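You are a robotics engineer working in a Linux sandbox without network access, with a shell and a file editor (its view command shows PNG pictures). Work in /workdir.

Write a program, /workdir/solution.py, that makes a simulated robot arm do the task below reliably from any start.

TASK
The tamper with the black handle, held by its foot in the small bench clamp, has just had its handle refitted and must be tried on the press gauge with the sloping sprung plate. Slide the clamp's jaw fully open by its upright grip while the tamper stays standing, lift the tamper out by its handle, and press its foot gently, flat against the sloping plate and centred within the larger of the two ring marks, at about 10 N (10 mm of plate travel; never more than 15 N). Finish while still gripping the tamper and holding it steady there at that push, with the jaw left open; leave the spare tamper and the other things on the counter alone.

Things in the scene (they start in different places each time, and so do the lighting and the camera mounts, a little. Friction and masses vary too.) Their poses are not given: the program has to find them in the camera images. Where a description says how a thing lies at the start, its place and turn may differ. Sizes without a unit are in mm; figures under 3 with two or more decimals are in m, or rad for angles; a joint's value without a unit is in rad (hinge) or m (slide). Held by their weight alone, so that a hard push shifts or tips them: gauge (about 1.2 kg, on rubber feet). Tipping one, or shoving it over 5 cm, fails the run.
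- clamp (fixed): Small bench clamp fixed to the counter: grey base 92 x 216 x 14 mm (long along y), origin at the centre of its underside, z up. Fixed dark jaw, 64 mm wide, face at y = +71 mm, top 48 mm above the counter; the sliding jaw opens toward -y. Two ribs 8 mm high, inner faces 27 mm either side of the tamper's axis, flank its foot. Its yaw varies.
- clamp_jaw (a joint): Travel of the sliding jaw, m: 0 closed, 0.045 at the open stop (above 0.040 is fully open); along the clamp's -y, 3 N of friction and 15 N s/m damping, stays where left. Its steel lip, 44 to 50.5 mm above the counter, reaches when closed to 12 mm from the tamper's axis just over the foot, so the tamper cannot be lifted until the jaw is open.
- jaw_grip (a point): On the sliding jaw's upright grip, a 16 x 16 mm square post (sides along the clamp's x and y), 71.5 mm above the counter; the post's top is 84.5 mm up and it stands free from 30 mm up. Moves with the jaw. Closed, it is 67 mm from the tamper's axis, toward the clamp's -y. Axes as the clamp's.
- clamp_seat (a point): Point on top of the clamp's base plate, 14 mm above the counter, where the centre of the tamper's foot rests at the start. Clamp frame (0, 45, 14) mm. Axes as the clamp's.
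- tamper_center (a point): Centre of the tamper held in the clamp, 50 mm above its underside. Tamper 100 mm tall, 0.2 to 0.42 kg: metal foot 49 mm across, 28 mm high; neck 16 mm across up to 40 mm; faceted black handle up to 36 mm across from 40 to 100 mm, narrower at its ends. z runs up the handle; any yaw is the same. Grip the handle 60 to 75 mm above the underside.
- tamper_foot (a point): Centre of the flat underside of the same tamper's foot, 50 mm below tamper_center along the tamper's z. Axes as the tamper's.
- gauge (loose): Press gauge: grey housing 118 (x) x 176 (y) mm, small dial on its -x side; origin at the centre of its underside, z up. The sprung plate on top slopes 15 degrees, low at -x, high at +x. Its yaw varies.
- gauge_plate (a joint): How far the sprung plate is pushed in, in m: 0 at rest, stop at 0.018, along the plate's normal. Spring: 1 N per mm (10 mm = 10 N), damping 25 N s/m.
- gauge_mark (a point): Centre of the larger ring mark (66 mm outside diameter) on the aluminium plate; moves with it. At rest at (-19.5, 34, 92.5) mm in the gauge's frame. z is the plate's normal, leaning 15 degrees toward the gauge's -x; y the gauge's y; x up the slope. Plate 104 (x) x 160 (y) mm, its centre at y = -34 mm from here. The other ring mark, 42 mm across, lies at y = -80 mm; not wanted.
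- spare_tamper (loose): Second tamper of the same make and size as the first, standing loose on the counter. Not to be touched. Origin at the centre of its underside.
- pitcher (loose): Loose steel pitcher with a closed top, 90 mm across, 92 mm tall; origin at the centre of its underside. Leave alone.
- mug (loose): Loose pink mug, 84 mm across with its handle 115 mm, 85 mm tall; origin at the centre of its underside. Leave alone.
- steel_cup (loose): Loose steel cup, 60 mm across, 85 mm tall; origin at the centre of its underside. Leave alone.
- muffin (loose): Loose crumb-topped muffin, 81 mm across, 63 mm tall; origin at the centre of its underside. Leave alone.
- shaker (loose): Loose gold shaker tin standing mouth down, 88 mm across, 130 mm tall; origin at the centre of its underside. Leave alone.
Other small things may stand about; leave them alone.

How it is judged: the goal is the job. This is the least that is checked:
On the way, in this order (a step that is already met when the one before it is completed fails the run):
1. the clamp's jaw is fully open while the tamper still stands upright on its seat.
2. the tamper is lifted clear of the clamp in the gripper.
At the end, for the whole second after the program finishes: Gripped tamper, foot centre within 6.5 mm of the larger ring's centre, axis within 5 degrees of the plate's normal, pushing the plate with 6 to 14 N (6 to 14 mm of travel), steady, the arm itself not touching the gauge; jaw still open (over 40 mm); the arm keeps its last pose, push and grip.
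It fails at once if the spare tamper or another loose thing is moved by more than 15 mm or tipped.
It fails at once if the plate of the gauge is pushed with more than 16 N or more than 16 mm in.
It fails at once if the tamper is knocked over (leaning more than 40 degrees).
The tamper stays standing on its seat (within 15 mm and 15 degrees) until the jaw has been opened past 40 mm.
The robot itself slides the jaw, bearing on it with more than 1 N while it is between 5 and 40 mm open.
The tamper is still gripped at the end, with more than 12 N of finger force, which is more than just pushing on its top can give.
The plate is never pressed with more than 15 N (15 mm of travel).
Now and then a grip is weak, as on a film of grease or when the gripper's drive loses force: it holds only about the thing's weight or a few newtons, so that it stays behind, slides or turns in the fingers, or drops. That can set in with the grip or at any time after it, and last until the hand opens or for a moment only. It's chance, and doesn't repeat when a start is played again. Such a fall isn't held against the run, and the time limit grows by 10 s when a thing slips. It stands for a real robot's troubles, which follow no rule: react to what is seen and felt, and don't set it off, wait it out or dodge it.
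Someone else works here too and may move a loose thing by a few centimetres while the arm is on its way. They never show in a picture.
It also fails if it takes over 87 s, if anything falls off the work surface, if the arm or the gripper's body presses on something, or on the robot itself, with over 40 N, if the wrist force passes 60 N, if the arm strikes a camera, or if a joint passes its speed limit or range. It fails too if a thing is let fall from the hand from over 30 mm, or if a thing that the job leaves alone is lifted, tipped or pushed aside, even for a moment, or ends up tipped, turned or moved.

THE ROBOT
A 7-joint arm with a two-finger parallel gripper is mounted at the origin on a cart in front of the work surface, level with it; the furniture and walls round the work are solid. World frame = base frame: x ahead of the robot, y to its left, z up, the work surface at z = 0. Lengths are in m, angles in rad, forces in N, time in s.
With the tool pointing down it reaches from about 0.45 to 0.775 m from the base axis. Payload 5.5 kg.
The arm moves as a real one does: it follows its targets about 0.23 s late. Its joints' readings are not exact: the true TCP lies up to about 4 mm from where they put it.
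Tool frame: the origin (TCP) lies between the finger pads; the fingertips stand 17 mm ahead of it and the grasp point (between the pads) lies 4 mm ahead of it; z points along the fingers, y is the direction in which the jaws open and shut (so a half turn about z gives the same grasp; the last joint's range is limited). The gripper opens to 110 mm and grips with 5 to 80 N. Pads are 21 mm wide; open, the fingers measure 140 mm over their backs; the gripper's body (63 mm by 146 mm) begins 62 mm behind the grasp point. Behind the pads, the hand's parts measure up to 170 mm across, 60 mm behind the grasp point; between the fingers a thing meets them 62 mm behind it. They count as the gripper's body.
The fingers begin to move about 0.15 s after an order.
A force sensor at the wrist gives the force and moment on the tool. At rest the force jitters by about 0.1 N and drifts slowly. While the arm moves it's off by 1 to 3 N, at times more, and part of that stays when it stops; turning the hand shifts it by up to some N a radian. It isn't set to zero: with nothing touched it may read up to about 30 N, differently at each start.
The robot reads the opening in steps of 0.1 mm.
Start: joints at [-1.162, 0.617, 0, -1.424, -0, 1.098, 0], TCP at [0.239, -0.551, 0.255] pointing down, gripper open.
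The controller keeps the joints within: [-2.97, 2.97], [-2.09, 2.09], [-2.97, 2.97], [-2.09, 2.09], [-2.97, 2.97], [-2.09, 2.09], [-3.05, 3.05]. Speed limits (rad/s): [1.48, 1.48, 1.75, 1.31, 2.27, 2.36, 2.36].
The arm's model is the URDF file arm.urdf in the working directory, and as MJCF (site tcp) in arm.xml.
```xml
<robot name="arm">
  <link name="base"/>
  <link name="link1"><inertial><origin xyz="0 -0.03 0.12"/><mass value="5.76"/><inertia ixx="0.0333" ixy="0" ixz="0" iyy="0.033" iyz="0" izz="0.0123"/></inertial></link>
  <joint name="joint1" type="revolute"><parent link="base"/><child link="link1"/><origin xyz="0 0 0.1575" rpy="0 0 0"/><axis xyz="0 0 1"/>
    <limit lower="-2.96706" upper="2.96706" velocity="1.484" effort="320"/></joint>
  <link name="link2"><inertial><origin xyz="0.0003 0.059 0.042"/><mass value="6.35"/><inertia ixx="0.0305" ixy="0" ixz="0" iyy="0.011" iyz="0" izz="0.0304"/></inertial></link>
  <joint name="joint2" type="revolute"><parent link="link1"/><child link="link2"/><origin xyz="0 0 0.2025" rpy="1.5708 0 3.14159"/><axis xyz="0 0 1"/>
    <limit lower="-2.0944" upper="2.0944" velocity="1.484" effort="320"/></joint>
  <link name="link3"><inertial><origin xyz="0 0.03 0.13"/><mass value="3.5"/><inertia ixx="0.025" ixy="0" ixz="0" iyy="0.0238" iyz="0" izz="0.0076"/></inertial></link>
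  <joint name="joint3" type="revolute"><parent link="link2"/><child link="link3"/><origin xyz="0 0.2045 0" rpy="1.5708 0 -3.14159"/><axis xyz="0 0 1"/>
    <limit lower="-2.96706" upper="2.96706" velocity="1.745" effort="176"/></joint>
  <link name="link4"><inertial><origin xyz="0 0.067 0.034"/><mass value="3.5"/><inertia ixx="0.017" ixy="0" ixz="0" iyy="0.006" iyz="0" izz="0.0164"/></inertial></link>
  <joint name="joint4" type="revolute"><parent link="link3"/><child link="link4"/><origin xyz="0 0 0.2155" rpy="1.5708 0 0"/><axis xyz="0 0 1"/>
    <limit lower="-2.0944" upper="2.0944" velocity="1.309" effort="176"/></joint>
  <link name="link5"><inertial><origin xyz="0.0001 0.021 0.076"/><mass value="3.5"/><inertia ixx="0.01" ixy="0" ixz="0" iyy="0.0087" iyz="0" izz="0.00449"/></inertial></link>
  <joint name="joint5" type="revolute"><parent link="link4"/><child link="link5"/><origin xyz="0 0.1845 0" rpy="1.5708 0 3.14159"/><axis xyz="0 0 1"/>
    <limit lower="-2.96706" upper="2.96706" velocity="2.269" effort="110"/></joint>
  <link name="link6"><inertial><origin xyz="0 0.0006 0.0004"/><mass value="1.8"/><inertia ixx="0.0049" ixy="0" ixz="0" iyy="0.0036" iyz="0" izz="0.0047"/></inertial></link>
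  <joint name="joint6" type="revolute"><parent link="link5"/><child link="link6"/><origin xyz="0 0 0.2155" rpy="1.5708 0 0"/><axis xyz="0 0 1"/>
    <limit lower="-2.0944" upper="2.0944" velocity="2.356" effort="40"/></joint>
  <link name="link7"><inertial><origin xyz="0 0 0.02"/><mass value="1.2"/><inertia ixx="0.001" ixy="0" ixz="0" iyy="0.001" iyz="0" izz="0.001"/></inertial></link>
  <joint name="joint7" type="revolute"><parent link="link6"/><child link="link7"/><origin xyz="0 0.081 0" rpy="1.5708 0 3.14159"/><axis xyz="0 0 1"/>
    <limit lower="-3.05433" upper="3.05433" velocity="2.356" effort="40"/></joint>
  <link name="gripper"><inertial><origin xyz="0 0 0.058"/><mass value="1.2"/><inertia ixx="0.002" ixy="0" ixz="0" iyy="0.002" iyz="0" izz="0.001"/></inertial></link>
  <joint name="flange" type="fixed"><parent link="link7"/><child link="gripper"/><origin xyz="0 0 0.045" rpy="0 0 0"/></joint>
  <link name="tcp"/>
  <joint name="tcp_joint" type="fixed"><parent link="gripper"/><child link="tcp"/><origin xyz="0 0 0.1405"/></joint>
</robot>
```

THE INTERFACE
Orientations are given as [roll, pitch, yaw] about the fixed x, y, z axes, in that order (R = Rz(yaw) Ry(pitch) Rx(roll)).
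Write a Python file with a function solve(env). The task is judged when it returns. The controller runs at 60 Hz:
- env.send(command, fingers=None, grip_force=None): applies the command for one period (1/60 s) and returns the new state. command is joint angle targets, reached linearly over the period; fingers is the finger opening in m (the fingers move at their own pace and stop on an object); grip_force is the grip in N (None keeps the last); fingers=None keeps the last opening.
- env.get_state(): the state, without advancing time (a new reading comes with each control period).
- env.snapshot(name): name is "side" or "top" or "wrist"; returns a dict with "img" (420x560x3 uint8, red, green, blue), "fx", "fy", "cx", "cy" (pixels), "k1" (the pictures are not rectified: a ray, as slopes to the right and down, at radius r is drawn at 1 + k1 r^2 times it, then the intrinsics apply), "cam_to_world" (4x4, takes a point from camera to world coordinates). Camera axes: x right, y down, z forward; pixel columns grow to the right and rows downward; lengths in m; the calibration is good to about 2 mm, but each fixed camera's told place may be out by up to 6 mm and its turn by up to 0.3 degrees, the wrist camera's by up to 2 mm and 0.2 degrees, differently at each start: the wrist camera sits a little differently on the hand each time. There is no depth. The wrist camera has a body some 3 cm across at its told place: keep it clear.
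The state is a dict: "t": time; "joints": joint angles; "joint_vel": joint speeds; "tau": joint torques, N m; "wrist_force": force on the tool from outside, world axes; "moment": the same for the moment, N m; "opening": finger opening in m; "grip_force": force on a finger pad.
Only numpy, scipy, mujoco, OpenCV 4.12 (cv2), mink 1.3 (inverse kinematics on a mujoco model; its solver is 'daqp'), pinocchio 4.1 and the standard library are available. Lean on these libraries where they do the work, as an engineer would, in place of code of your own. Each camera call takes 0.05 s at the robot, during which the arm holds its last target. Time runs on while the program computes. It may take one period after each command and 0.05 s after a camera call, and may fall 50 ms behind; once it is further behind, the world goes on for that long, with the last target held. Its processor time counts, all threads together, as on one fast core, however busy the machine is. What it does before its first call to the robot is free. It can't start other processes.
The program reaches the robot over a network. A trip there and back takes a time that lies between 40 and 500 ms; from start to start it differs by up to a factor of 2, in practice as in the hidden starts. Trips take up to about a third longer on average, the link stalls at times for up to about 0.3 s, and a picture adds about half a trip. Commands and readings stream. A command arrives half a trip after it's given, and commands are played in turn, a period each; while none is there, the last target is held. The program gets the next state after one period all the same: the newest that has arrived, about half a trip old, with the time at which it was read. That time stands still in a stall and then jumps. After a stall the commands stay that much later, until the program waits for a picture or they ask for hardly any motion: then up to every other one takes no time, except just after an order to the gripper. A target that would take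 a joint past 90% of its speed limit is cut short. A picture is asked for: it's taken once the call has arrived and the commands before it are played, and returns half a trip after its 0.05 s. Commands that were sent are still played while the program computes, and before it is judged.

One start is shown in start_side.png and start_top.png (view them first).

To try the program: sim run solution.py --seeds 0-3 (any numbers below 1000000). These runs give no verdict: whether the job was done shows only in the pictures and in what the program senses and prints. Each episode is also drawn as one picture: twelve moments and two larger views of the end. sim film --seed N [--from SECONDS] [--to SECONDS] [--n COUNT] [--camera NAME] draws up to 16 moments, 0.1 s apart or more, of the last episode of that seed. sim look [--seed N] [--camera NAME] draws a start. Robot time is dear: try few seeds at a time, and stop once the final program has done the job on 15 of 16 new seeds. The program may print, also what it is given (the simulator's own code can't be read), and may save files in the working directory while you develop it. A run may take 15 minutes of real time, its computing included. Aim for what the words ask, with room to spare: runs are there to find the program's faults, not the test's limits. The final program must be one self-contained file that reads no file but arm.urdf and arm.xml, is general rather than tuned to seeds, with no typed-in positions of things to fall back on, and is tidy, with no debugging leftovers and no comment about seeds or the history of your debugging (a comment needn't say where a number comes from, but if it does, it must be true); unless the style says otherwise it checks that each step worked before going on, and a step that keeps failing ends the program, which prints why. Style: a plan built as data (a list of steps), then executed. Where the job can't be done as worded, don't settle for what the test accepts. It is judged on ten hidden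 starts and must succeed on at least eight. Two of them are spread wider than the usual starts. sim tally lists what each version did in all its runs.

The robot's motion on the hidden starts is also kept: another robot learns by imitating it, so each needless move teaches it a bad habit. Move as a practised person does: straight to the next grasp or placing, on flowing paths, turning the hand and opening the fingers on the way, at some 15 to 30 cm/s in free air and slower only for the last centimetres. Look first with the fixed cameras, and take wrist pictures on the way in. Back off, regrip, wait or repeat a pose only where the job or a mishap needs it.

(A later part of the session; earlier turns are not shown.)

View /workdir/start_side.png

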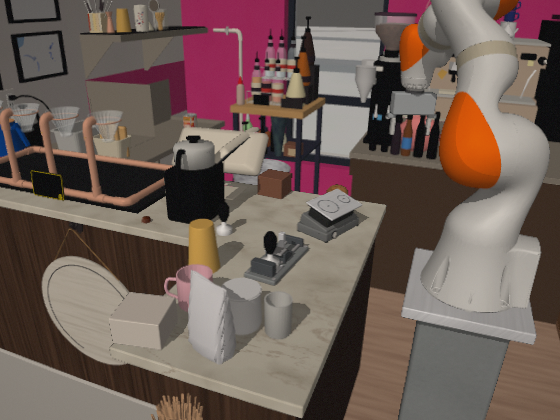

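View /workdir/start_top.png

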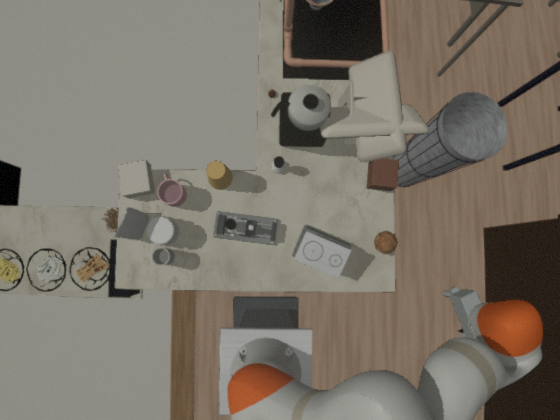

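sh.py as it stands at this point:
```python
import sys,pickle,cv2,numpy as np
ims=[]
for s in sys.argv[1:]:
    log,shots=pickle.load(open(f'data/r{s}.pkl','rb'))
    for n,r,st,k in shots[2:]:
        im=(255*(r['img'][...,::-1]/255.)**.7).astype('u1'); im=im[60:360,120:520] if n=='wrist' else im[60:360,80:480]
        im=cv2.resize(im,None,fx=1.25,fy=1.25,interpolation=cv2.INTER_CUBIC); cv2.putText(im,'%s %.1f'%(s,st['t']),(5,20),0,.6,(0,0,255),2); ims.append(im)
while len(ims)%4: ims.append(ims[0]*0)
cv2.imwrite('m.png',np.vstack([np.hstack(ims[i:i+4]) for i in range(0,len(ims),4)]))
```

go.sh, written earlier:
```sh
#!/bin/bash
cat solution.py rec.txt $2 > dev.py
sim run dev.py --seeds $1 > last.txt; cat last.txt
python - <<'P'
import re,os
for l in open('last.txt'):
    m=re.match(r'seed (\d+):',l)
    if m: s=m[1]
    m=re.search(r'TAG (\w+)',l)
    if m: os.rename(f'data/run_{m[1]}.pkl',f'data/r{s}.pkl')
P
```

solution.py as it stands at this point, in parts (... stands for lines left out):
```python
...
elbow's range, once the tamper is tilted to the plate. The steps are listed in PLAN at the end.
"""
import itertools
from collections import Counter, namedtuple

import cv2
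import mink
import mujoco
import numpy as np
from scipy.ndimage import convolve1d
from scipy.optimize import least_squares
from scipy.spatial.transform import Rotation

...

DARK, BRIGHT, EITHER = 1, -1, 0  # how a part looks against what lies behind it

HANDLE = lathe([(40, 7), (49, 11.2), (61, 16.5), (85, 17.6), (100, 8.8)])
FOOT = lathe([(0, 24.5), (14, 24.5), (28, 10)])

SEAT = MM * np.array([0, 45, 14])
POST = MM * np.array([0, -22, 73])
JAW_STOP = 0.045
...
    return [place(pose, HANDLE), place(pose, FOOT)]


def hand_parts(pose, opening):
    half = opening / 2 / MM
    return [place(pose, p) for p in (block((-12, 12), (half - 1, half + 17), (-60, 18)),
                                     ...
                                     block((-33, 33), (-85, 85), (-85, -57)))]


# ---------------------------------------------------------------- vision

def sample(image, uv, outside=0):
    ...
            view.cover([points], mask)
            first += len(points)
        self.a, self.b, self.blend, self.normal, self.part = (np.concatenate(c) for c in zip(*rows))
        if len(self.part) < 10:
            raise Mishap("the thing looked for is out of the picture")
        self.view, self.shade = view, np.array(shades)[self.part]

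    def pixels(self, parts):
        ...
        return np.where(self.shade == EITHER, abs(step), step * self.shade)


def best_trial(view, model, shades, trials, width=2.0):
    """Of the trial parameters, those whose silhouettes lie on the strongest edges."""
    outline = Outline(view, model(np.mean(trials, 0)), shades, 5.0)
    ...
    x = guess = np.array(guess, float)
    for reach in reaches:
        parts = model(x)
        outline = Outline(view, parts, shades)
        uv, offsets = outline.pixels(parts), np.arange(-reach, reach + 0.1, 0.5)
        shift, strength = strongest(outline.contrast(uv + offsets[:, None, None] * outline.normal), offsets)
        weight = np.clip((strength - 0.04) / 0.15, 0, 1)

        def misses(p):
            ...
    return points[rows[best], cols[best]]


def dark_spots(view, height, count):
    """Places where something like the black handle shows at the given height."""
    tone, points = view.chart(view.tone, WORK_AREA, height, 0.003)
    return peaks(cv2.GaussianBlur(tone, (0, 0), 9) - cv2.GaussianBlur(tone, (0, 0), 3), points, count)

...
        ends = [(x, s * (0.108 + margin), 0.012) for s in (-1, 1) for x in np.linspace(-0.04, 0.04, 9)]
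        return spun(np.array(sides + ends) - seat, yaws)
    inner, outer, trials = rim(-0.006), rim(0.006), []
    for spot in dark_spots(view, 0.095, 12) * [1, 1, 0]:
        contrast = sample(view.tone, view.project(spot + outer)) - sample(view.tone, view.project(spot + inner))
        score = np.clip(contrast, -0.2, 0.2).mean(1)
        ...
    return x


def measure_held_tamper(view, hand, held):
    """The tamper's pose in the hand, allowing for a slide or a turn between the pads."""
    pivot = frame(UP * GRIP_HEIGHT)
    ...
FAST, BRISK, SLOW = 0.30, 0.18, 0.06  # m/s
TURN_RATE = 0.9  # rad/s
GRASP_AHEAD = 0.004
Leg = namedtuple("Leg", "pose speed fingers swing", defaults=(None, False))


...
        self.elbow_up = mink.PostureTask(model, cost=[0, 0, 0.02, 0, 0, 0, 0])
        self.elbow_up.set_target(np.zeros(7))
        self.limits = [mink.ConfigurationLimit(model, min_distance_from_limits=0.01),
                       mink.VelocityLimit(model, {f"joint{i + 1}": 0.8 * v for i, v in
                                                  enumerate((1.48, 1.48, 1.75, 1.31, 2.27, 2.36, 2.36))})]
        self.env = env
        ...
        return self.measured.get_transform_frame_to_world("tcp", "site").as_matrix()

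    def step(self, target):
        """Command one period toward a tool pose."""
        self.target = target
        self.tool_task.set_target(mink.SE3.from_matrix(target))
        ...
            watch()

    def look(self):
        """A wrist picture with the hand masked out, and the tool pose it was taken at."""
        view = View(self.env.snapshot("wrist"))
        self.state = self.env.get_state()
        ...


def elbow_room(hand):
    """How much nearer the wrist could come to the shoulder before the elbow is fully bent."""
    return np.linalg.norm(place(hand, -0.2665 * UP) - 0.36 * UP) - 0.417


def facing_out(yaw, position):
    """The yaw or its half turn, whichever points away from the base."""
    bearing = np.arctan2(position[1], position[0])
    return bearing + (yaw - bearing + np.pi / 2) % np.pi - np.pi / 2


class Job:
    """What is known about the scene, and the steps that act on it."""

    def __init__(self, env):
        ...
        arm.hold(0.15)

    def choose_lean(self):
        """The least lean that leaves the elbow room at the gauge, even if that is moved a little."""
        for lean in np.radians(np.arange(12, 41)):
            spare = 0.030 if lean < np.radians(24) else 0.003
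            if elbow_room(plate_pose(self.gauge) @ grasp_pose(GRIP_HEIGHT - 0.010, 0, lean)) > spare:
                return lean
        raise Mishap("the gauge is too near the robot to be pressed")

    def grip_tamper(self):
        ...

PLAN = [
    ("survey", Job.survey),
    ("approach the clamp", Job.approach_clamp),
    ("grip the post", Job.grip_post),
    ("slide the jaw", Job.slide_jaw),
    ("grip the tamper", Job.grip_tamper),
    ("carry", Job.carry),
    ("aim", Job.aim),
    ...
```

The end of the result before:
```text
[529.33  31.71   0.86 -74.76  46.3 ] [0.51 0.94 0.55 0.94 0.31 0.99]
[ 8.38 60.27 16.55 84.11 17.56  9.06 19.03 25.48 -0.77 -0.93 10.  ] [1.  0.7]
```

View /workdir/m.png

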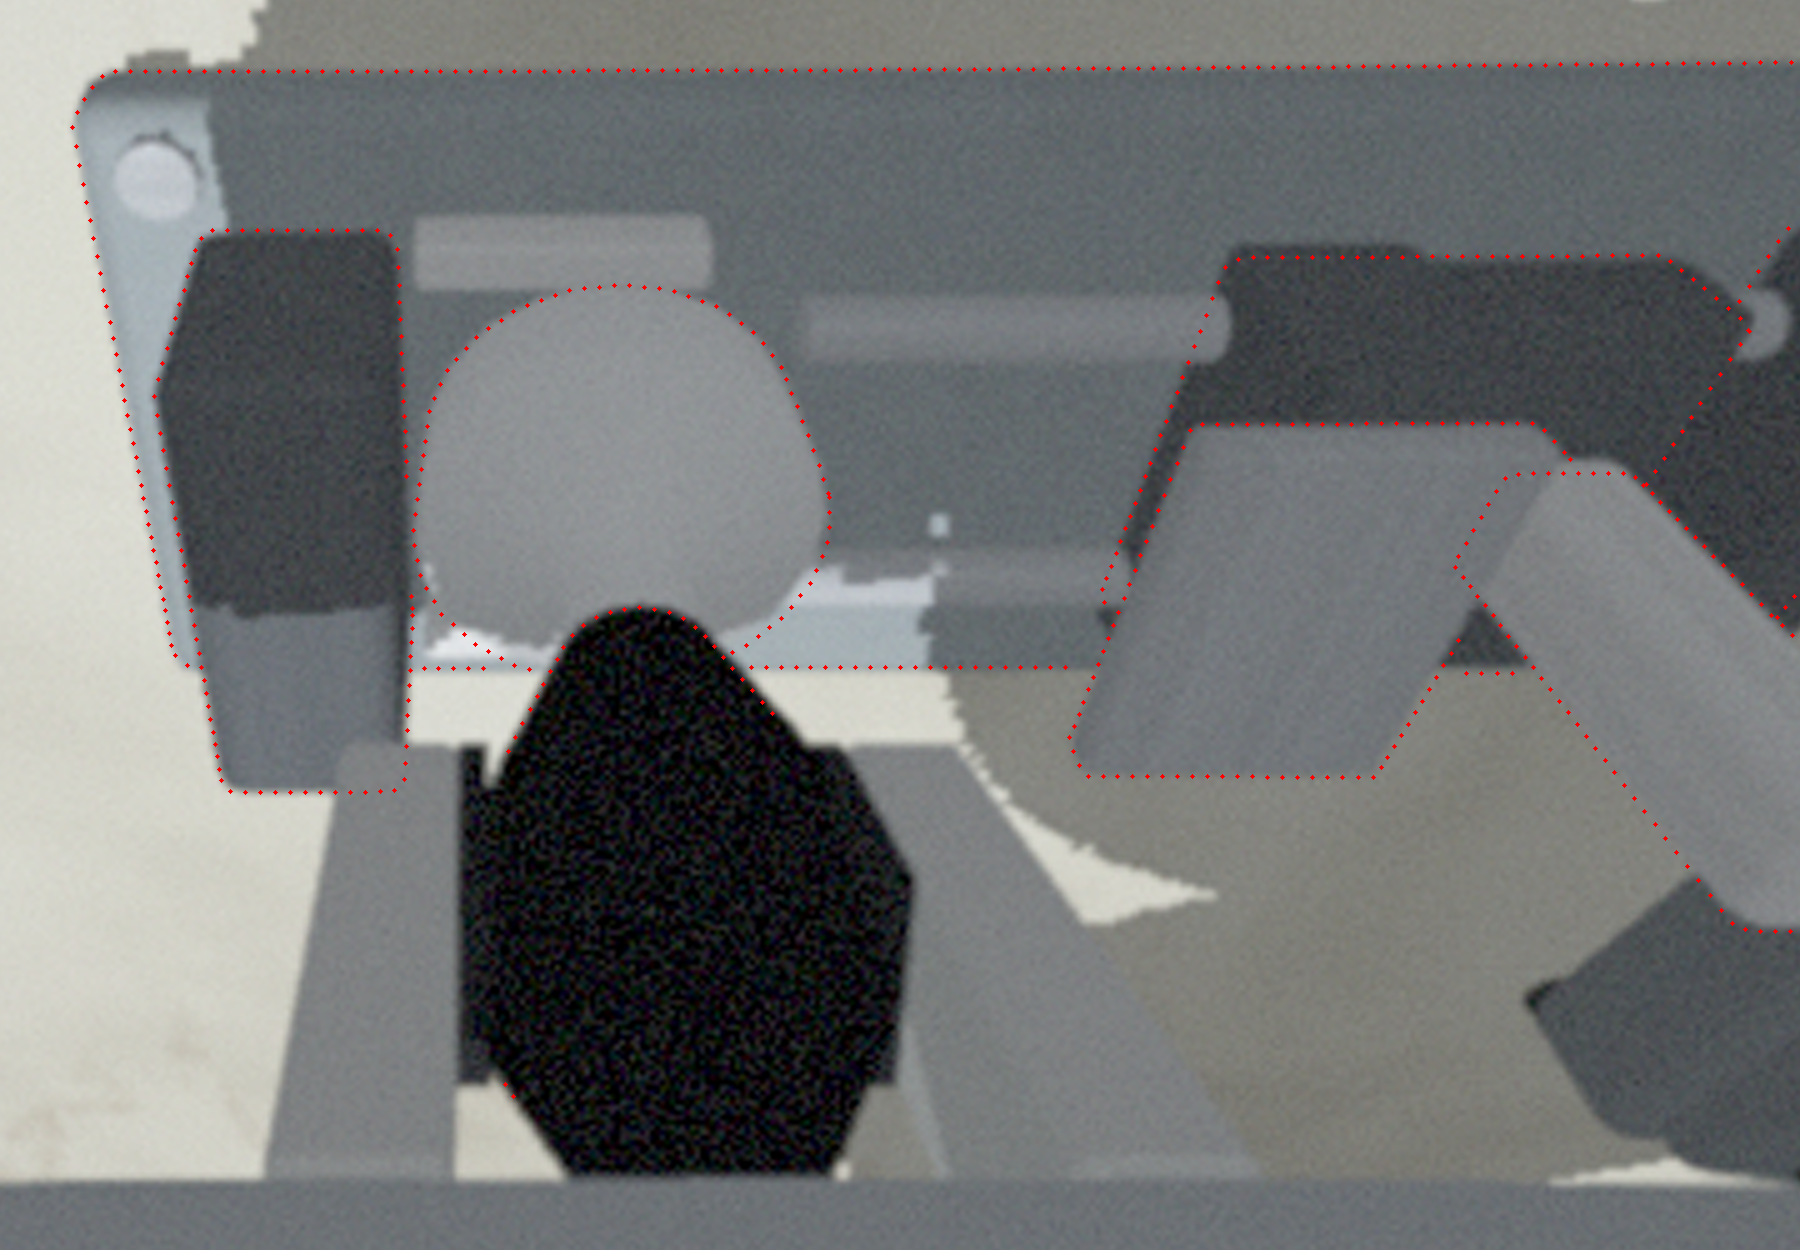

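```bash
cd /workdir; python - <<'E'
s=open('head.txt').read()
s=s.replace("from collections import Counter, namedtuple","from collections import Counter, deque, namedtuple").replace("from scipy.ndimage import convolve1d\n","")
s=s.replace("lathe([(40, 7), (49, 11.2), (61, 16.5), (85, 17.6), (100, 8.8)])","lathe([(40, 8.2), (60.5, 16.5), (84.5, 17.6), (100, 9)])")
s=s.replace("lathe([(0, 24.5), (14, 24.5), (28, 10)])","lathe([(0, 24.5), (18, 24.8), (28, 10)])\nGRIP_HEIGHT = 0.070  # above the tamper's underside")
a=s.index("def hand_parts"); b=s.index("# ---------------------------------------------------------------- vision")
s=s[:a]+'''def hand_parts(pose, opening, fingers):
    """What hides the scene from the wrist camera: the hand's body, the pads and, if asked for, the fingers."""
    half = opening / 2 / MM
    pieces = [(-1, 4, -11)] + [(3, 17, -60)] * fingers
    return [place(pose, block((-12, 12), (side * (half + inner), side * (half + outer)), (top, 18)))
            for side in (-1, 1) for inner, outer, top in pieces] + [place(pose, block((-31.5, 31.5), (-85, 85), (-85, -69)))]


'''+s[b:]
a=s.index("def measure_held_tamper")
s=s[:a]+'''def measure_tamper(view, guess, spread, reaches):
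    """Refine the place of a tamper whose axis is known. Returns its pose and the share of its outlines found."""
    x, found = fit_parts(view, lambda x: tamper_parts(guess @ frame(x)), TAMPER_SHADES, np.zeros(3), spread, reaches)
    print('  tamper', x, found)
    return guess @ frame(x), found


def slipped(pose, slip):
    """A gripped tamper's pose after (slide along its axis, turn between the pads)."""
    return pose @ frame(UP * GRIP_HEIGHT, (0, slip[1], 0)) @ frame(UP * (slip[0] - GRIP_HEIGHT))


def measure_slip(view, expected):
    """How the gripped tamper has slid and turned from its expected pose."""
    def model(x):
        return tamper_parts(slipped(expected, x))
    slip, found = fit_parts(view, lambda x: model(x)[:1], TAMPER_SHADES, (0, 0), (0.001, 0.015), (4, 2))
    print('  slip', slip, found)
    if found[0] < 0.75 or not is_small(slip):
        trials = itertools.product(np.arange(-27, 25, 3) * MM, np.radians(np.arange(-28, 29, 4)))
        guess = max(trials, key=lambda x: edge_score(view, model(x), TAMPER_SHADES))
        slip, found = fit_parts(view, model, TAMPER_SHADES, guess, (0.002, 0.04), (5, 2))
        print('  slip2', slip, found)
    return slip


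def is_small(slip):
    return abs(slip[0]) < 2.5 * MM and abs(slip[1]) < np.radians(2)


def find_tamper(view, supports, others):
    """Search a wrist picture for a tamper standing on one of the supports (planes given as poses).

    others are the places of dark things that are known not to be it.
    """
    eye, trials = view.pose[:3, 3], []
    for height in (0.08, 0.16):
        for spot in dark_spots(view, [(c - 0.3, c + 0.3) for c in eye[:2]], height, 4):
            for support in supports:
                normal = support[:3, 2]
                along = ((support[:3, 3] - eye) @ normal + 0.073) / ((spot - eye) @ normal)
                pose = support.copy()
                pose[:3, 3] = eye + along * (spot - eye) - 0.073 * normal
                if np.linalg.norm(others[:, :2] - pose[:2, 3], axis=1).min() > 0.045:
                    trials.append((edge_score(view, tamper_parts(pose), TAMPER_SHADES, 4.0), pose))
    best = sorted(trials, key=lambda trial: -trial[0])[:5]
    fits = [measure_tamper(view, pose, (0.01, 0.01, 0.002), (10, 4, 2)) for _, pose in best]
    pose, found = max(fits, key=lambda fit: fit[1] @ (2, 1), default=(None, (0, 0)))
    if found[0] < 0.75:
        raise Mishap("the tamper is not to be seen standing anywhere near")
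    return pose


'''
s=s.replace("SEAT = MM *","TAMPER_SHADES = [DARK, EITHER]\n\nSEAT = MM *").replace("underside\n\nTAMPER","underside\nTAMPER")
s=s.replace("def dark_spots(view, height, count)","def dark_spots(view, area, height, count)").replace("view.chart(view.tone, WORK_AREA, height, 0.003)","view.chart(view.tone, area, height, 0.003)").replace("dark_spots(view, 0.095, 12)","dark_spots(view, WORK_AREA, 0.095, 12)")
s=s.replace('''        if len(self.part) < 10:
            raise Mishap("the thing looked for is out of the picture")
''','')
s=s.replace('''def best_trial(''','''def edge_score(view, parts, shades, width=2.0):
    """How well the parts' silhouettes lie on edges; the first part counts double."""
    outline = Outline(view, parts, shades, 4.0)
    if len(outline.part) < 10:
        return -1.0
    contrast = np.clip(outline.contrast(outline.pixels(parts)[None], width)[0], -0.1, 0.6)
    return np.average(contrast, weights=1 + (outline.part == 0))


def best_trial(''')
s=s.replace('''        outline = Outline(view, parts, shades)
        uv,''','''        outline = Outline(view, parts, shades)
        if len(outline.part) < 10:
            return x, np.zeros(len(parts))
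        uv,''')
open('head.txt','w').write(s)
E
cat > tail.txt <<'E'
# ---------------------------------------------------------------- the arm

FAST, BRISK, SLOW = 0.28, 0.18, 0.06  # m/s
TURN_RATE = 0.9  # rad/s
SPEED_LIMITS = (1.48, 1.48, 1.75, 1.31, 2.27, 2.36, 2.36)
LEAD = 0.11  # s of the arm's lag that the commands make up for
Leg = namedtuple("Leg", "pose speed fingers swing", defaults=(None, False))


class Arm:
    """Streams tool poses to the robot through a smoothing filter, and keeps its newest state."""

    def __init__(self, env):
        model = mujoco.MjModel.from_xml_path("arm.xml")
        self.planned, self.measured = mink.Configuration(model), mink.Configuration(model)
        self.tool_task = mink.FrameTask("tcp", "site", position_cost=1.0, orientation_cost=0.3)
        self.elbow_up = mink.PostureTask(model, cost=[0, 0, 0.02, 0, 0, 0, 0])
        self.elbow_up.set_target(np.zeros(7))
        self.limits = [mink.ConfigurationLimit(model, min_distance_from_limits=0.02),
                       mink.VelocityLimit(model, {f"joint{i + 1}": 0.6 * v for i, v in enumerate(SPEED_LIMITS)})]
        window = np.hanning(27) / np.hanning(27).sum()
        self.filter = window - LEAD * RATE * np.diff(window, append=0)
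        self.env, self.state = env, env.get_state()
        self.recent = deque([self.state["joints"]] * len(window), len(window))
        self.planned.update(self.state["joints"])
        self.target = self.pose()
        self.mount = np.linalg.inv(self.target) @ env.snapshot("wrist")["cam_to_world"]
        self.fingers = self.grip = None

    def pose(self):
        self.measured.update(self.state["joints"])
        return self.measured.get_transform_frame_to_world("tcp", "site").as_matrix()

    def step(self, target):
        """Command one period toward a tool pose."""
        self.target = target
        self.tool_task.set_target(mink.SE3.from_matrix(target))
        tasks = [self.tool_task, self.elbow_up]
        self.planned.integrate_inplace(
            mink.solve_ik(self.planned, tasks, 1 / RATE, "daqp", 1e-6, limits=self.limits), 1 / RATE)
        self.recent.append(self.planned.q.copy())
        self.state = self.env.send(self.filter @ np.array(self.recent), fingers=self.fingers, grip_force=self.grip)

    def hold(self, seconds, until=lambda: False):
        """Keep the target for a time, or until the condition is met. Returns whether it was."""
        for _ in range(round(seconds * RATE)):
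            self.step(self.target)
            if until():
                return True
        return False

    def stop(self):
        """Let the filter run out."""
        self.hold(2.0, lambda: np.ptp(self.recent, axis=0).max() < 2e-4)

    def follow(self, *legs, until=lambda: False):
        """Run through the legs, each straight or, with swing set, curving round the base.

        Breaks off when the condition is met, and returns whether it was.
        """
        for leg in legs:
            start, first, last = self.target, self.target[:3, 3], leg.pose[:3, 3]
            turn = Rotation.from_matrix(start[:3, :3].T @ leg.pose[:3, :3]).as_rotvec()
            count = int(RATE * max(np.linalg.norm(last - first) / leg.speed, np.linalg.norm(turn) / TURN_RATE)) + 2
            line = np.linspace(first, last, count)
            if leg.swing:
                radius = np.linspace(np.hypot(*first[:2]), np.hypot(*last[:2]), count)
                bearing = np.linspace(np.arctan2(first[1], first[0]), np.arctan2(last[1], last[0]), count)
                line[:, 0], line[:, 1] = radius * np.cos(bearing), radius * np.sin(bearing)
            if leg.fingers is not None:
                self.fingers = leg.fingers
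            for index in range(1, count):
                pose = start @ frame(turn=turn * index / (count - 1))
                pose[:3, 3] = line[index]
                self.step(pose)
                if until():
                    return True
        return False

    def move(self, *legs, until=lambda: False):
        """Follow the legs and come to rest."""
        broken_off = self.follow(*legs, until=until)
        self.stop()
        return broken_off

    def squeeze(self, force):
        self.fingers, self.grip = 0.0, force

    def release(self, opening):
        """Open the fingers; they are clear of what they held by the time the arm gets going."""
        self.fingers = opening
        self.hold(0.1)

    def look(self, fingers=True):
        """A wrist picture with the hand masked out, and the tool pose it was taken at."""
        view = View(self.env.snapshot("wrist"))
        self.state = self.env.get_state()
        hand = view.pose @ np.linalg.inv(self.mount)
        view.cover(hand_parts(hand, self.state["opening"], fingers))
        return view, hand


def grasp_pose(height, lean=0.0):
    """Tool pose that grips a point on a frame's z axis from above, the wrist leaning toward its x."""
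    return frame(UP * height, (0, np.pi + lean, 0)) @ frame(-UP * 0.004)


def elbow_room(hand):
    """How much nearer the wrist could come to the shoulder before the elbow is fully bent."""
    return np.linalg.norm(place(hand, -0.2665 * UP) - 0.36 * UP) - 0.420


def facing_out(yaw, position):
    """The yaw or its half turn, whichever points away from the base."""
    bearing = np.arctan2(position[1], position[0])
    return bearing + (yaw - bearing + np.pi / 2) % np.pi - np.pi / 2


# ---------------------------------------------------------------- the job

POST_GRIP, HANDLE_GRIP = 10.0, 50.0  # N
POST_WIDTH, POST_OPENING, HANDLE_OPENING = 0.016, 0.040, 0.062
PUSH = 10.0  # N
HOVER = 0.040  # of the foot over the plate
CARRY_HEIGHT = 0.140  # of the foot over the counter


class Job:
    """What is known about the scene, and the steps that act on it."""

    def __init__(self, env):
        self.env, self.arm = env, Arm(env)
        self.clamp = None  # (x, y, z, yaw, jaw travel)
        self.gauge = None  # (x, y, z, yaw) of the larger ring
        self.others = None  # places of the other dark things, the spare tamper among them
        self.tamper = None  # its pose while it stands
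        self.held = None  # its pose in the hand while it is gripped
        self.width = None  # finger opening on the handle
        self.unloaded = None  # wrist force with the tamper hanging free over the plate
        self.jaw_seen_open = False

    def survey(self):
        view = View(self.env.snapshot("top"))
        self.clamp = find_clamp(view)
        self.gauge = find_rings(view, WORK_AREA, np.radians(np.arange(-180, 180, 4)), 2, 1e-4)
        spots = dark_spots(view, WORK_AREA, 0.08, 12)
        self.others = spots[np.minimum(*(np.linalg.norm(spots[:, :2] - thing[:2], axis=1)
                                         for thing in (self.clamp, self.gauge))) > 0.13]

    # The jaw

    def on_clamp(self, point):
        return frame(place(level_pose(self.clamp), point), UP * facing_out(self.clamp[3], self.clamp))

    def post_pose(self, travel):
        return self.on_clamp(POST - [0, travel, 0]) @ grasp_pose(0)

    def approach_clamp(self):
        arm, over = self.arm, raised(self.post_pose(self.clamp[4]), 0.105)
        again = arm.target[2, 3] < over[2, 3]
        if again:
            arm.release(max(POST_OPENING, arm.state["opening"] + 0.012))
            arm.follow(Leg(raised(arm.target, over[2, 3] - arm.target[2, 3]), BRISK))
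        arm.move(Leg(over, FAST, POST_OPENING, swing=True))
        view, _ = arm.look()
        if again:
            self.clamp[4] = jaw_travel(view, self.clamp)
        self.clamp = measure_clamp(view, self.clamp)
        self.tamper = self.on_clamp(SEAT)

    def grip_post(self):
        arm, pose = self.arm, self.post_pose(self.clamp[4])
        arm.move(Leg(raised(pose, 0.050), BRISK), Leg(raised(pose, 0.012), BRISK), Leg(pose, SLOW))
        arm.squeeze(POST_GRIP)
        if not arm.hold(1.5, lambda: arm.state["opening"] < POST_WIDTH + 0.008):
            raise Mishap("the fingers did not close on the jaw's grip", "approach the clamp")

    def slide_jaw(self):
        arm = self.arm

        def let_go():
            return abs(arm.state["opening"] - POST_WIDTH) > 0.009

        def travel():
            hand = place(np.linalg.inv(level_pose(self.clamp)), arm.pose()[:3, 3])
            return POST[1] - hand[1] - abs(arm.state["opening"] - POST_WIDTH) / 2
        arm.move(Leg(self.post_pose(JAW_STOP + MM), SLOW), until=let_go)
        opened = not let_go() and arm.hold(0.8, lambda: travel() > JAW_STOP - 2.5 * MM)
        self.clamp[4] = np.clip(travel(), 0, JAW_STOP)
        if not opened:
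            raise Mishap("the jaw did not follow the hand", "approach the clamp")
        self.clamp[4] = JAW_STOP
        arm.release(POST_OPENING)

    # The tamper

    def choose_lean(self):
        """The least lean that leaves the elbow room at the gauge, even if that is moved a little."""
        for degrees in range(12, 41):
            hand = plate_pose(self.gauge) @ grasp_pose(GRIP_HEIGHT - PUSH / PLATE_RATE, np.radians(degrees))
            if elbow_room(hand) > (0.030 if degrees < 24 else 0.003):
                return np.radians(degrees)
        raise Mishap("the gauge is too near the robot to be pressed")

    def reach_tamper(self):
        arm = self.arm
        pose = self.tamper @ grasp_pose(GRIP_HEIGHT, self.choose_lean())
        above = raised(pose, 0.066)
        clear = raised(arm.target, max(above[2, 3] - arm.target[2, 3], 0))
        arm.move(Leg(clear, BRISK), Leg(above, BRISK, HANDLE_OPENING), Leg(raised(pose, 0.012), BRISK), Leg(pose, SLOW))

    def grip_tamper(self):
        arm = self.arm
        arm.squeeze(HANDLE_GRIP)
        arm.hold(0.4)
        view, hand = arm.look(fingers=False)
        self.tamper, found = measure_tamper(view, self.tamper, (0.001, 0.002, 0.0007), (8, 4, 2))
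        self.held = np.linalg.inv(hand) @ self.tamper
        if not self.jaw_seen_open:
            view.cover(hand_parts(hand, arm.state["opening"], True))
            self.clamp[4] = jaw_travel(view, self.clamp)
            print('  jaw', self.clamp[4], np.degrees(self.choose_lean()), arm.state["opening"], arm.state["grip_force"])
            if self.clamp[4] < 0.041:
                raise Mishap("the jaw is not fully open", "approach the clamp")
            self.jaw_seen_open = True
        arm.hold(0.6, lambda: arm.state["opening"] < 0.038 and arm.state["grip_force"] > HANDLE_GRIP / 2)
        self.width = arm.state["opening"]
        if not 0.030 < self.width < 0.038 or found[0] < 0.5:
            raise Mishap("the handle is not between the pads", "look for the tamper")
        if arm.state["grip_force"] < HANDLE_GRIP / 2:
            arm.fingers = HANDLE_OPENING
            arm.hold(1.0, lambda: arm.state["opening"] > self.width + 0.010)
            raise Mishap("the grip on the handle is weak")

    def losing_tamper(self):
        return self.arm.state["opening"] < self.width - 0.003

    def look_at_grip(self):
        """A wrist picture with the tamper masked out, its pose in the world, and whether it has slipped."""
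        view, hand = self.arm.look(fingers=False)
        if self.arm.state["opening"] < 0.015:
            raise Mishap("the tamper has left the fingers", "look for the tamper")
        slip = measure_slip(view, hand @ self.held)
        firm = is_small(slip) and not self.losing_tamper()
        self.held = slipped(self.held, slip)
        view.cover(hand_parts(hand, self.arm.state["opening"], True) + tamper_parts(hand @ self.held))
        return view, hand @ self.held, firm

    def over_plate(self, height):
        """Tool pose that holds the foot square over the larger ring."""
        return plate_pose(self.gauge) @ frame(UP * height) @ np.linalg.inv(self.held)

    def carry(self):
        arm, start = self.arm, self.arm.target
        legs = [Leg(raised(start, 0.012), SLOW)]
        if np.linalg.norm(self.tamper[:2, 3] - self.gauge[:2]) > 0.05:
            legs += [Leg(raised(start, max(CARRY_HEIGHT - self.tamper[2, 3], 0.03)), BRISK),
                     Leg(self.over_plate(HOVER + 0.010), FAST, swing=True)]
        if arm.move(*legs, Leg(self.over_plate(HOVER), BRISK), until=self.losing_tamper):
            self.look_at_grip()
            raise Mishap("the tamper is sliding out of the fingers", "set the tamper down")

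    def find_gauge(self, view):
        area = [(c - 0.11, c + 0.11) for c in self.gauge[:2]]
        self.gauge = find_rings(view, area, self.gauge[3] + np.radians(np.arange(-30, 31, 2)), 4, 0.003)

    def aim(self):
        view, _, firm = self.look_at_grip()
        self.find_gauge(view)
        if not firm:
            raise Mishap("the tamper has slipped in the fingers", "set the tamper down")
        if elbow_room(self.over_plate(-PUSH / PLATE_RATE)) < 0:
            raise Mishap("the gauge is now too near for this grip", "set the tamper down")

    def weigh(self, legs, until=lambda: False):
        """Start down from rest, noting the wrist force before anything can be touched."""
        readings = []

        def watch():
            readings.append(self.arm.state["wrist_force"])
            self.unloaded = np.median(readings[:15], axis=0)
            return until()
        return self.arm.follow(*legs, until=watch)

    def push(self):
        return (self.arm.state["wrist_force"] - self.unloaded) @ plate_pose(self.gauge)[:3, 2]

    def depth(self):
        """How far the foot is below the plate's resting face, going by the joints."""
        return -place(np.linalg.inv(plate_pose(self.gauge)), (self.arm.pose() @ self.held)[:3, 3])[2]

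    def press(self):
        """Bring the foot down, then steer to the depth at which the spring gives the wanted push."""
        arm = self.arm
        self.weigh([Leg(self.over_plate(0.020), 0.12), Leg(self.over_plate(0.002), SLOW)])
        depth, steady = -0.002, 0
        for _ in range(4 * RATE):
            push = self.push()
            goal = self.depth() + (PUSH - push) / PLATE_RATE if push > 2 else 0.007
            depth += np.clip(0.2 * (min(goal, 0.016) - depth), -0.025 / RATE, 0.025 / RATE)
            arm.step(self.over_plate(-depth))
            steady = steady + 1 if abs(push - PUSH) < 0.8 else 0
            if steady > 6:
                print('  press', push, self.depth(), depth)
                return arm.stop()
            if self.depth() - push / PLATE_RATE > 0.0065:
                break
        arm.stop()
        self.look_at_grip()
        raise Mishap("the push does not build up", "set the tamper down")

    def confirm(self):
        view, tamper, firm = self.look_at_grip()
        if not firm or self.arm.state["grip_force"] < HANDLE_GRIP / 2:
            raise Mishap("the tamper has slipped in the fingers", "set the tamper down")
        rest = plate_pose(self.gauge)
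        ring = plate_pose(fit_rings(view, [*place(rest, -UP * PUSH / PLATE_RATE), self.gauge[3]], 4, 0.004))
        off_centre = np.linalg.norm(place(np.linalg.inv(ring), tamper[:3, 3])[:2])
        tilt = np.degrees(angle_between(ring[:3, 2], tamper[:3, 2]))
        travel = (rest[:3, 3] - ring[:3, 3]) @ rest[:3, 2]
        report = (f"push {self.push():.1f} N, plate travel {travel / MM:.1f} mm, "
                  f"foot {off_centre / MM:.1f} mm off centre and {tilt:.1f} degrees off square")
        if off_centre > 3.5 * MM or tilt > 3 or abs(self.push() - PUSH) > 2 or abs(travel * PLATE_RATE - PUSH) > 3:
            raise Mishap(report, "lift off the plate")
        print("Pressing:", report)

    # Putting mishaps right

    def lift_off(self):
        self.arm.move(Leg(self.over_plate(HOVER), 0.12))

    def set_down(self):
        """Stand the tamper on the plate, to be gripped afresh."""
        arm = self.arm
        if self.depth() < -0.008 or np.linalg.norm((arm.target @ self.held)[:2, 3] - self.gauge[:2]) > 0.02:
            self.weigh([Leg(self.over_plate(0.020), 0.12), Leg(self.over_plate(-0.003), SLOW / 2)], lambda: self.push() > 3)
            arm.stop()
        arm.release(HANDLE_OPENING)
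        arm.hold(0.3)
        arm.move(Leg(raised(arm.target, 0.08), BRISK))

    def look_for_tamper(self):
        arm = self.arm
        arm.fingers = 0.09
        arm.move(Leg(raised(arm.target, max(0.2 - arm.target[2, 3], 0)), BRISK))
        arm.hold(1.0, lambda: arm.state["opening"] > 0.085)
        view, _ = arm.look()
        level = self.on_clamp(SEAT)
        self.tamper = find_tamper(view, [level, raised(level, -SEAT[2]), plate_pose(self.gauge) @ frame(-UP * 0.003)], self.others)


Step = namedtuple("Step", "name action then")
PLAN = [
    Step("survey the counter", Job.survey, "approach the clamp"),
    Step("approach the clamp", Job.approach_clamp, "grip the jaw's post"),
    Step("grip the jaw's post", Job.grip_post, "slide the jaw open"),
    Step("slide the jaw open", Job.slide_jaw, "reach for the tamper"),
    Step("reach for the tamper", Job.reach_tamper, "grip the tamper"),
    Step("grip the tamper", Job.grip_tamper, "carry it to the gauge"),
    Step("carry it to the gauge", Job.carry, "aim at the ring"),
    Step("aim at the ring", Job.aim, "press"),
    Step("press", Job.press, "confirm the press"),
    Step("confirm the press", Job.confirm, None),
    # Reached only after a mishap:
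    Step("lift off the plate", Job.lift_off, "aim at the ring"),
    Step("set the tamper down", Job.set_down, "look for the tamper"),
    Step("look for the tamper", Job.look_for_tamper, "reach for the tamper"),
]
TRIES = 3


def solve(env):
    job, steps, failures = Job(env), {step.name: step for step in PLAN}, Counter()
    name = PLAN[0].name
    while name:
        step = steps[name]
        try:
            step.action(job)
            name = step.then
        except Mishap as mishap:
            failures[step.name] += 1
            print(f"{job.arm.state['t']:.1f} s, {step.name}: {mishap}")
            if failures[step.name] == TRIES:
                print(f"Giving up: '{step.name}' failed {TRIES} times.")
                return
            name = mishap.resume or step.name
E
cat head.txt tail.txt > solution.py
cat > x_release.txt <<'E'
def extra(r):
    q=r.log[-1][0]
    for i in range(40): r.send(q,fingers=.062)
    r.snapshot('wrist')
    for i in range(60): r.send(q,fingers=.062)
    r.snapshot('wrist')
E
./go.sh 1-3 x_release.txt; python sh.py 1 2 3
```

View /workdir/m.png

```text
seed 1: ran (19.21 s, 0.12 s of it while the program computed)
  peaks (forces smoothed over 0.04 s; joint_speed as a share of its limit): {'wrist_N': 20.67, 'joint_speed': 0.43}
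  printed:
      rings [ 0.4817  0.1845  0.0925 -0.1083] 1.0 1.0
      clamp [ 0.4141 -0.2225 -0.0004 -0.0238 -0.0003] [1.     0.5714 1.     0.625  0.9412 1.     1.    ]
      tamper [-0.0003  0.0002 -0.0005] [0.8235 0.871 ]
      jaw 0.046137030887630805 12.000000000000002 0.033872 49.79830399265552
      slip [-0.     -0.0129] [0.8056]
      rings [ 0.4809  0.1771  0.0929 -0.0961] 0.6 1.0
      press 9.452508258407255 0.011723724895256141 0.012096946410388585
      slip [-0.0002 -0.0013] [0.8056]
      rings [ 0.4835  0.1768  0.0838 -0.0956] 0.65 1.0
    Pressing: push 9.9 N, plate travel 9.5 mm, foot 0.3 mm off centre and 0.0 degrees off square
    end 14.8083
    TAG 7efd27
seed 2: ran (18.77 s, 0.12 s of it while the program computed)
  peaks (forces smoothed over 0.04 s; joint_speed as a share of its limit): {'wrist_N': 23.7, 'joint_speed': 0.43}; upsets: ['gauge was moved 19 mm at 11.4 s']
  printed:
      rings [0.4554 0.1806 0.0925 0.0167] 1.0 1.0
      clamp [ 0.4297 -0.1068 -0.0005  0.2737 -0.0008] [1.     0.75   0.8679 0.7097 0.9796 0.9259 1.    ]
      tamper [ 0.0001 -0.0006  0.0006] [1.     0.7581]
      jaw 0.04605655985546085 12.000000000000002 0.033872 49.9061200307915
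      slip [ 0.0002 -0.0045] [1.]
      rings [0.4619 0.1669 0.0925 0.0283] 0.65 1.0
      press 9.507871724407087 0.010371809086248844 0.010863852218363165
      slip [-0.0001 -0.0013] [1.]
      rings [0.4647 0.1669 0.0831 0.0277] 0.6166666666666667 1.0
    Pressing: push 9.9 N, plate travel 9.8 mm, foot 0.3 mm off centre and 0.0 degrees off square
    end 14.4833
    TAG 66c1d5
seed 3: ran (21.18 s, 0.57 s of it while the program computed)
  peaks (forces smoothed over 0.04 s; joint_speed as a share of its limit): {'wrist_N': 15.79, 'joint_speed': 0.42}; upsets: ['gauge was moved 25 mm at 4.8 s']
  printed:
      rings [0.458  0.178  0.0925 0.2292] 1.0 1.0
      clamp [ 0.5574 -0.118   0.0001  0.1422 -0.0004] [1.     0.9143 0.8727 0.8125 0.9388 0.9259 0.9847]
      tamper [ 0.0006 -0.0005  0.0003] [1.     0.9048]
      jaw 0.04653582341656132 12.000000000000002 0.033756 50.01974367530238
      slip [0.0019 0.1837] [0.9706]
      slip2 [0.0014 0.2063] [0.8235 0.6667]
      rings [0.4408 0.2019 0.093  0.2395] 0.6666666666666666 1.0
    12.2 s, aim at the ring: the tamper has slipped in the fingers
      tamper [0.0025 0.0029 0.0041] [0.2812 0.0741]
      tamper [0.0005 0.0009 0.0008] [0.2642 0.1538]
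      tamper [ 0.0005 -0.001  -0.0014] [0.3214 0.125 ]
      tamper [-0.0035 -0.0044  0.0053] [0.3966 0.0545]
      tamper [ 0.012   0.0043 -0.    ] [0.     0.1923]
    16.3 s, look for the tamper: the tamper is not to be seen standing anywhere near
      tamper [0.002  0.0017 0.0021] [0.3594 0.0926]
      tamper [ 0.0002 -0.0066 -0.0113] [0.3818 0.1026]
      tamper [ 0.0005  0.0009 -0.    ] [0.3585 0.1538]
      tamper [ 0.0007 -0.0015 -0.0016] [0.3214 0.175 ]
      tamper [-0.0015  0.0041  0.0025] [0.3962 0.1053]
    16.8 s, look for the tamper: the tamper is not to be seen standing anywhere near
      tamper [0.0026 0.0034 0.005 ] [0.3281 0.1111]
      tamper [ 0.0004 -0.0007 -0.0008] [0.3036 0.15  ]
      tamper [ 0.0005  0.001  -0.0001] [0.3455 0.1795]
      tamper [-0.0048 -0.0086  0.0009] [0.4138 0.0909]
      tamper [ 0.0121  0.0043 -0.    ] [0.     0.1852]
    17.3 s, look for the tamper: the tamper is not to be seen standing anywhere near
    Giving up: 'look for the tamper' failed 3 times.
    end 16.9
    TAG 46b532
seed 1 drawn, picture: /workdir/pics/film_23_1.png
seed 2 drawn, picture: /workdir/pics/film_23_2.png
seed 3 drawn, picture: /workdir/pics/film_23_3.png
3 run
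```

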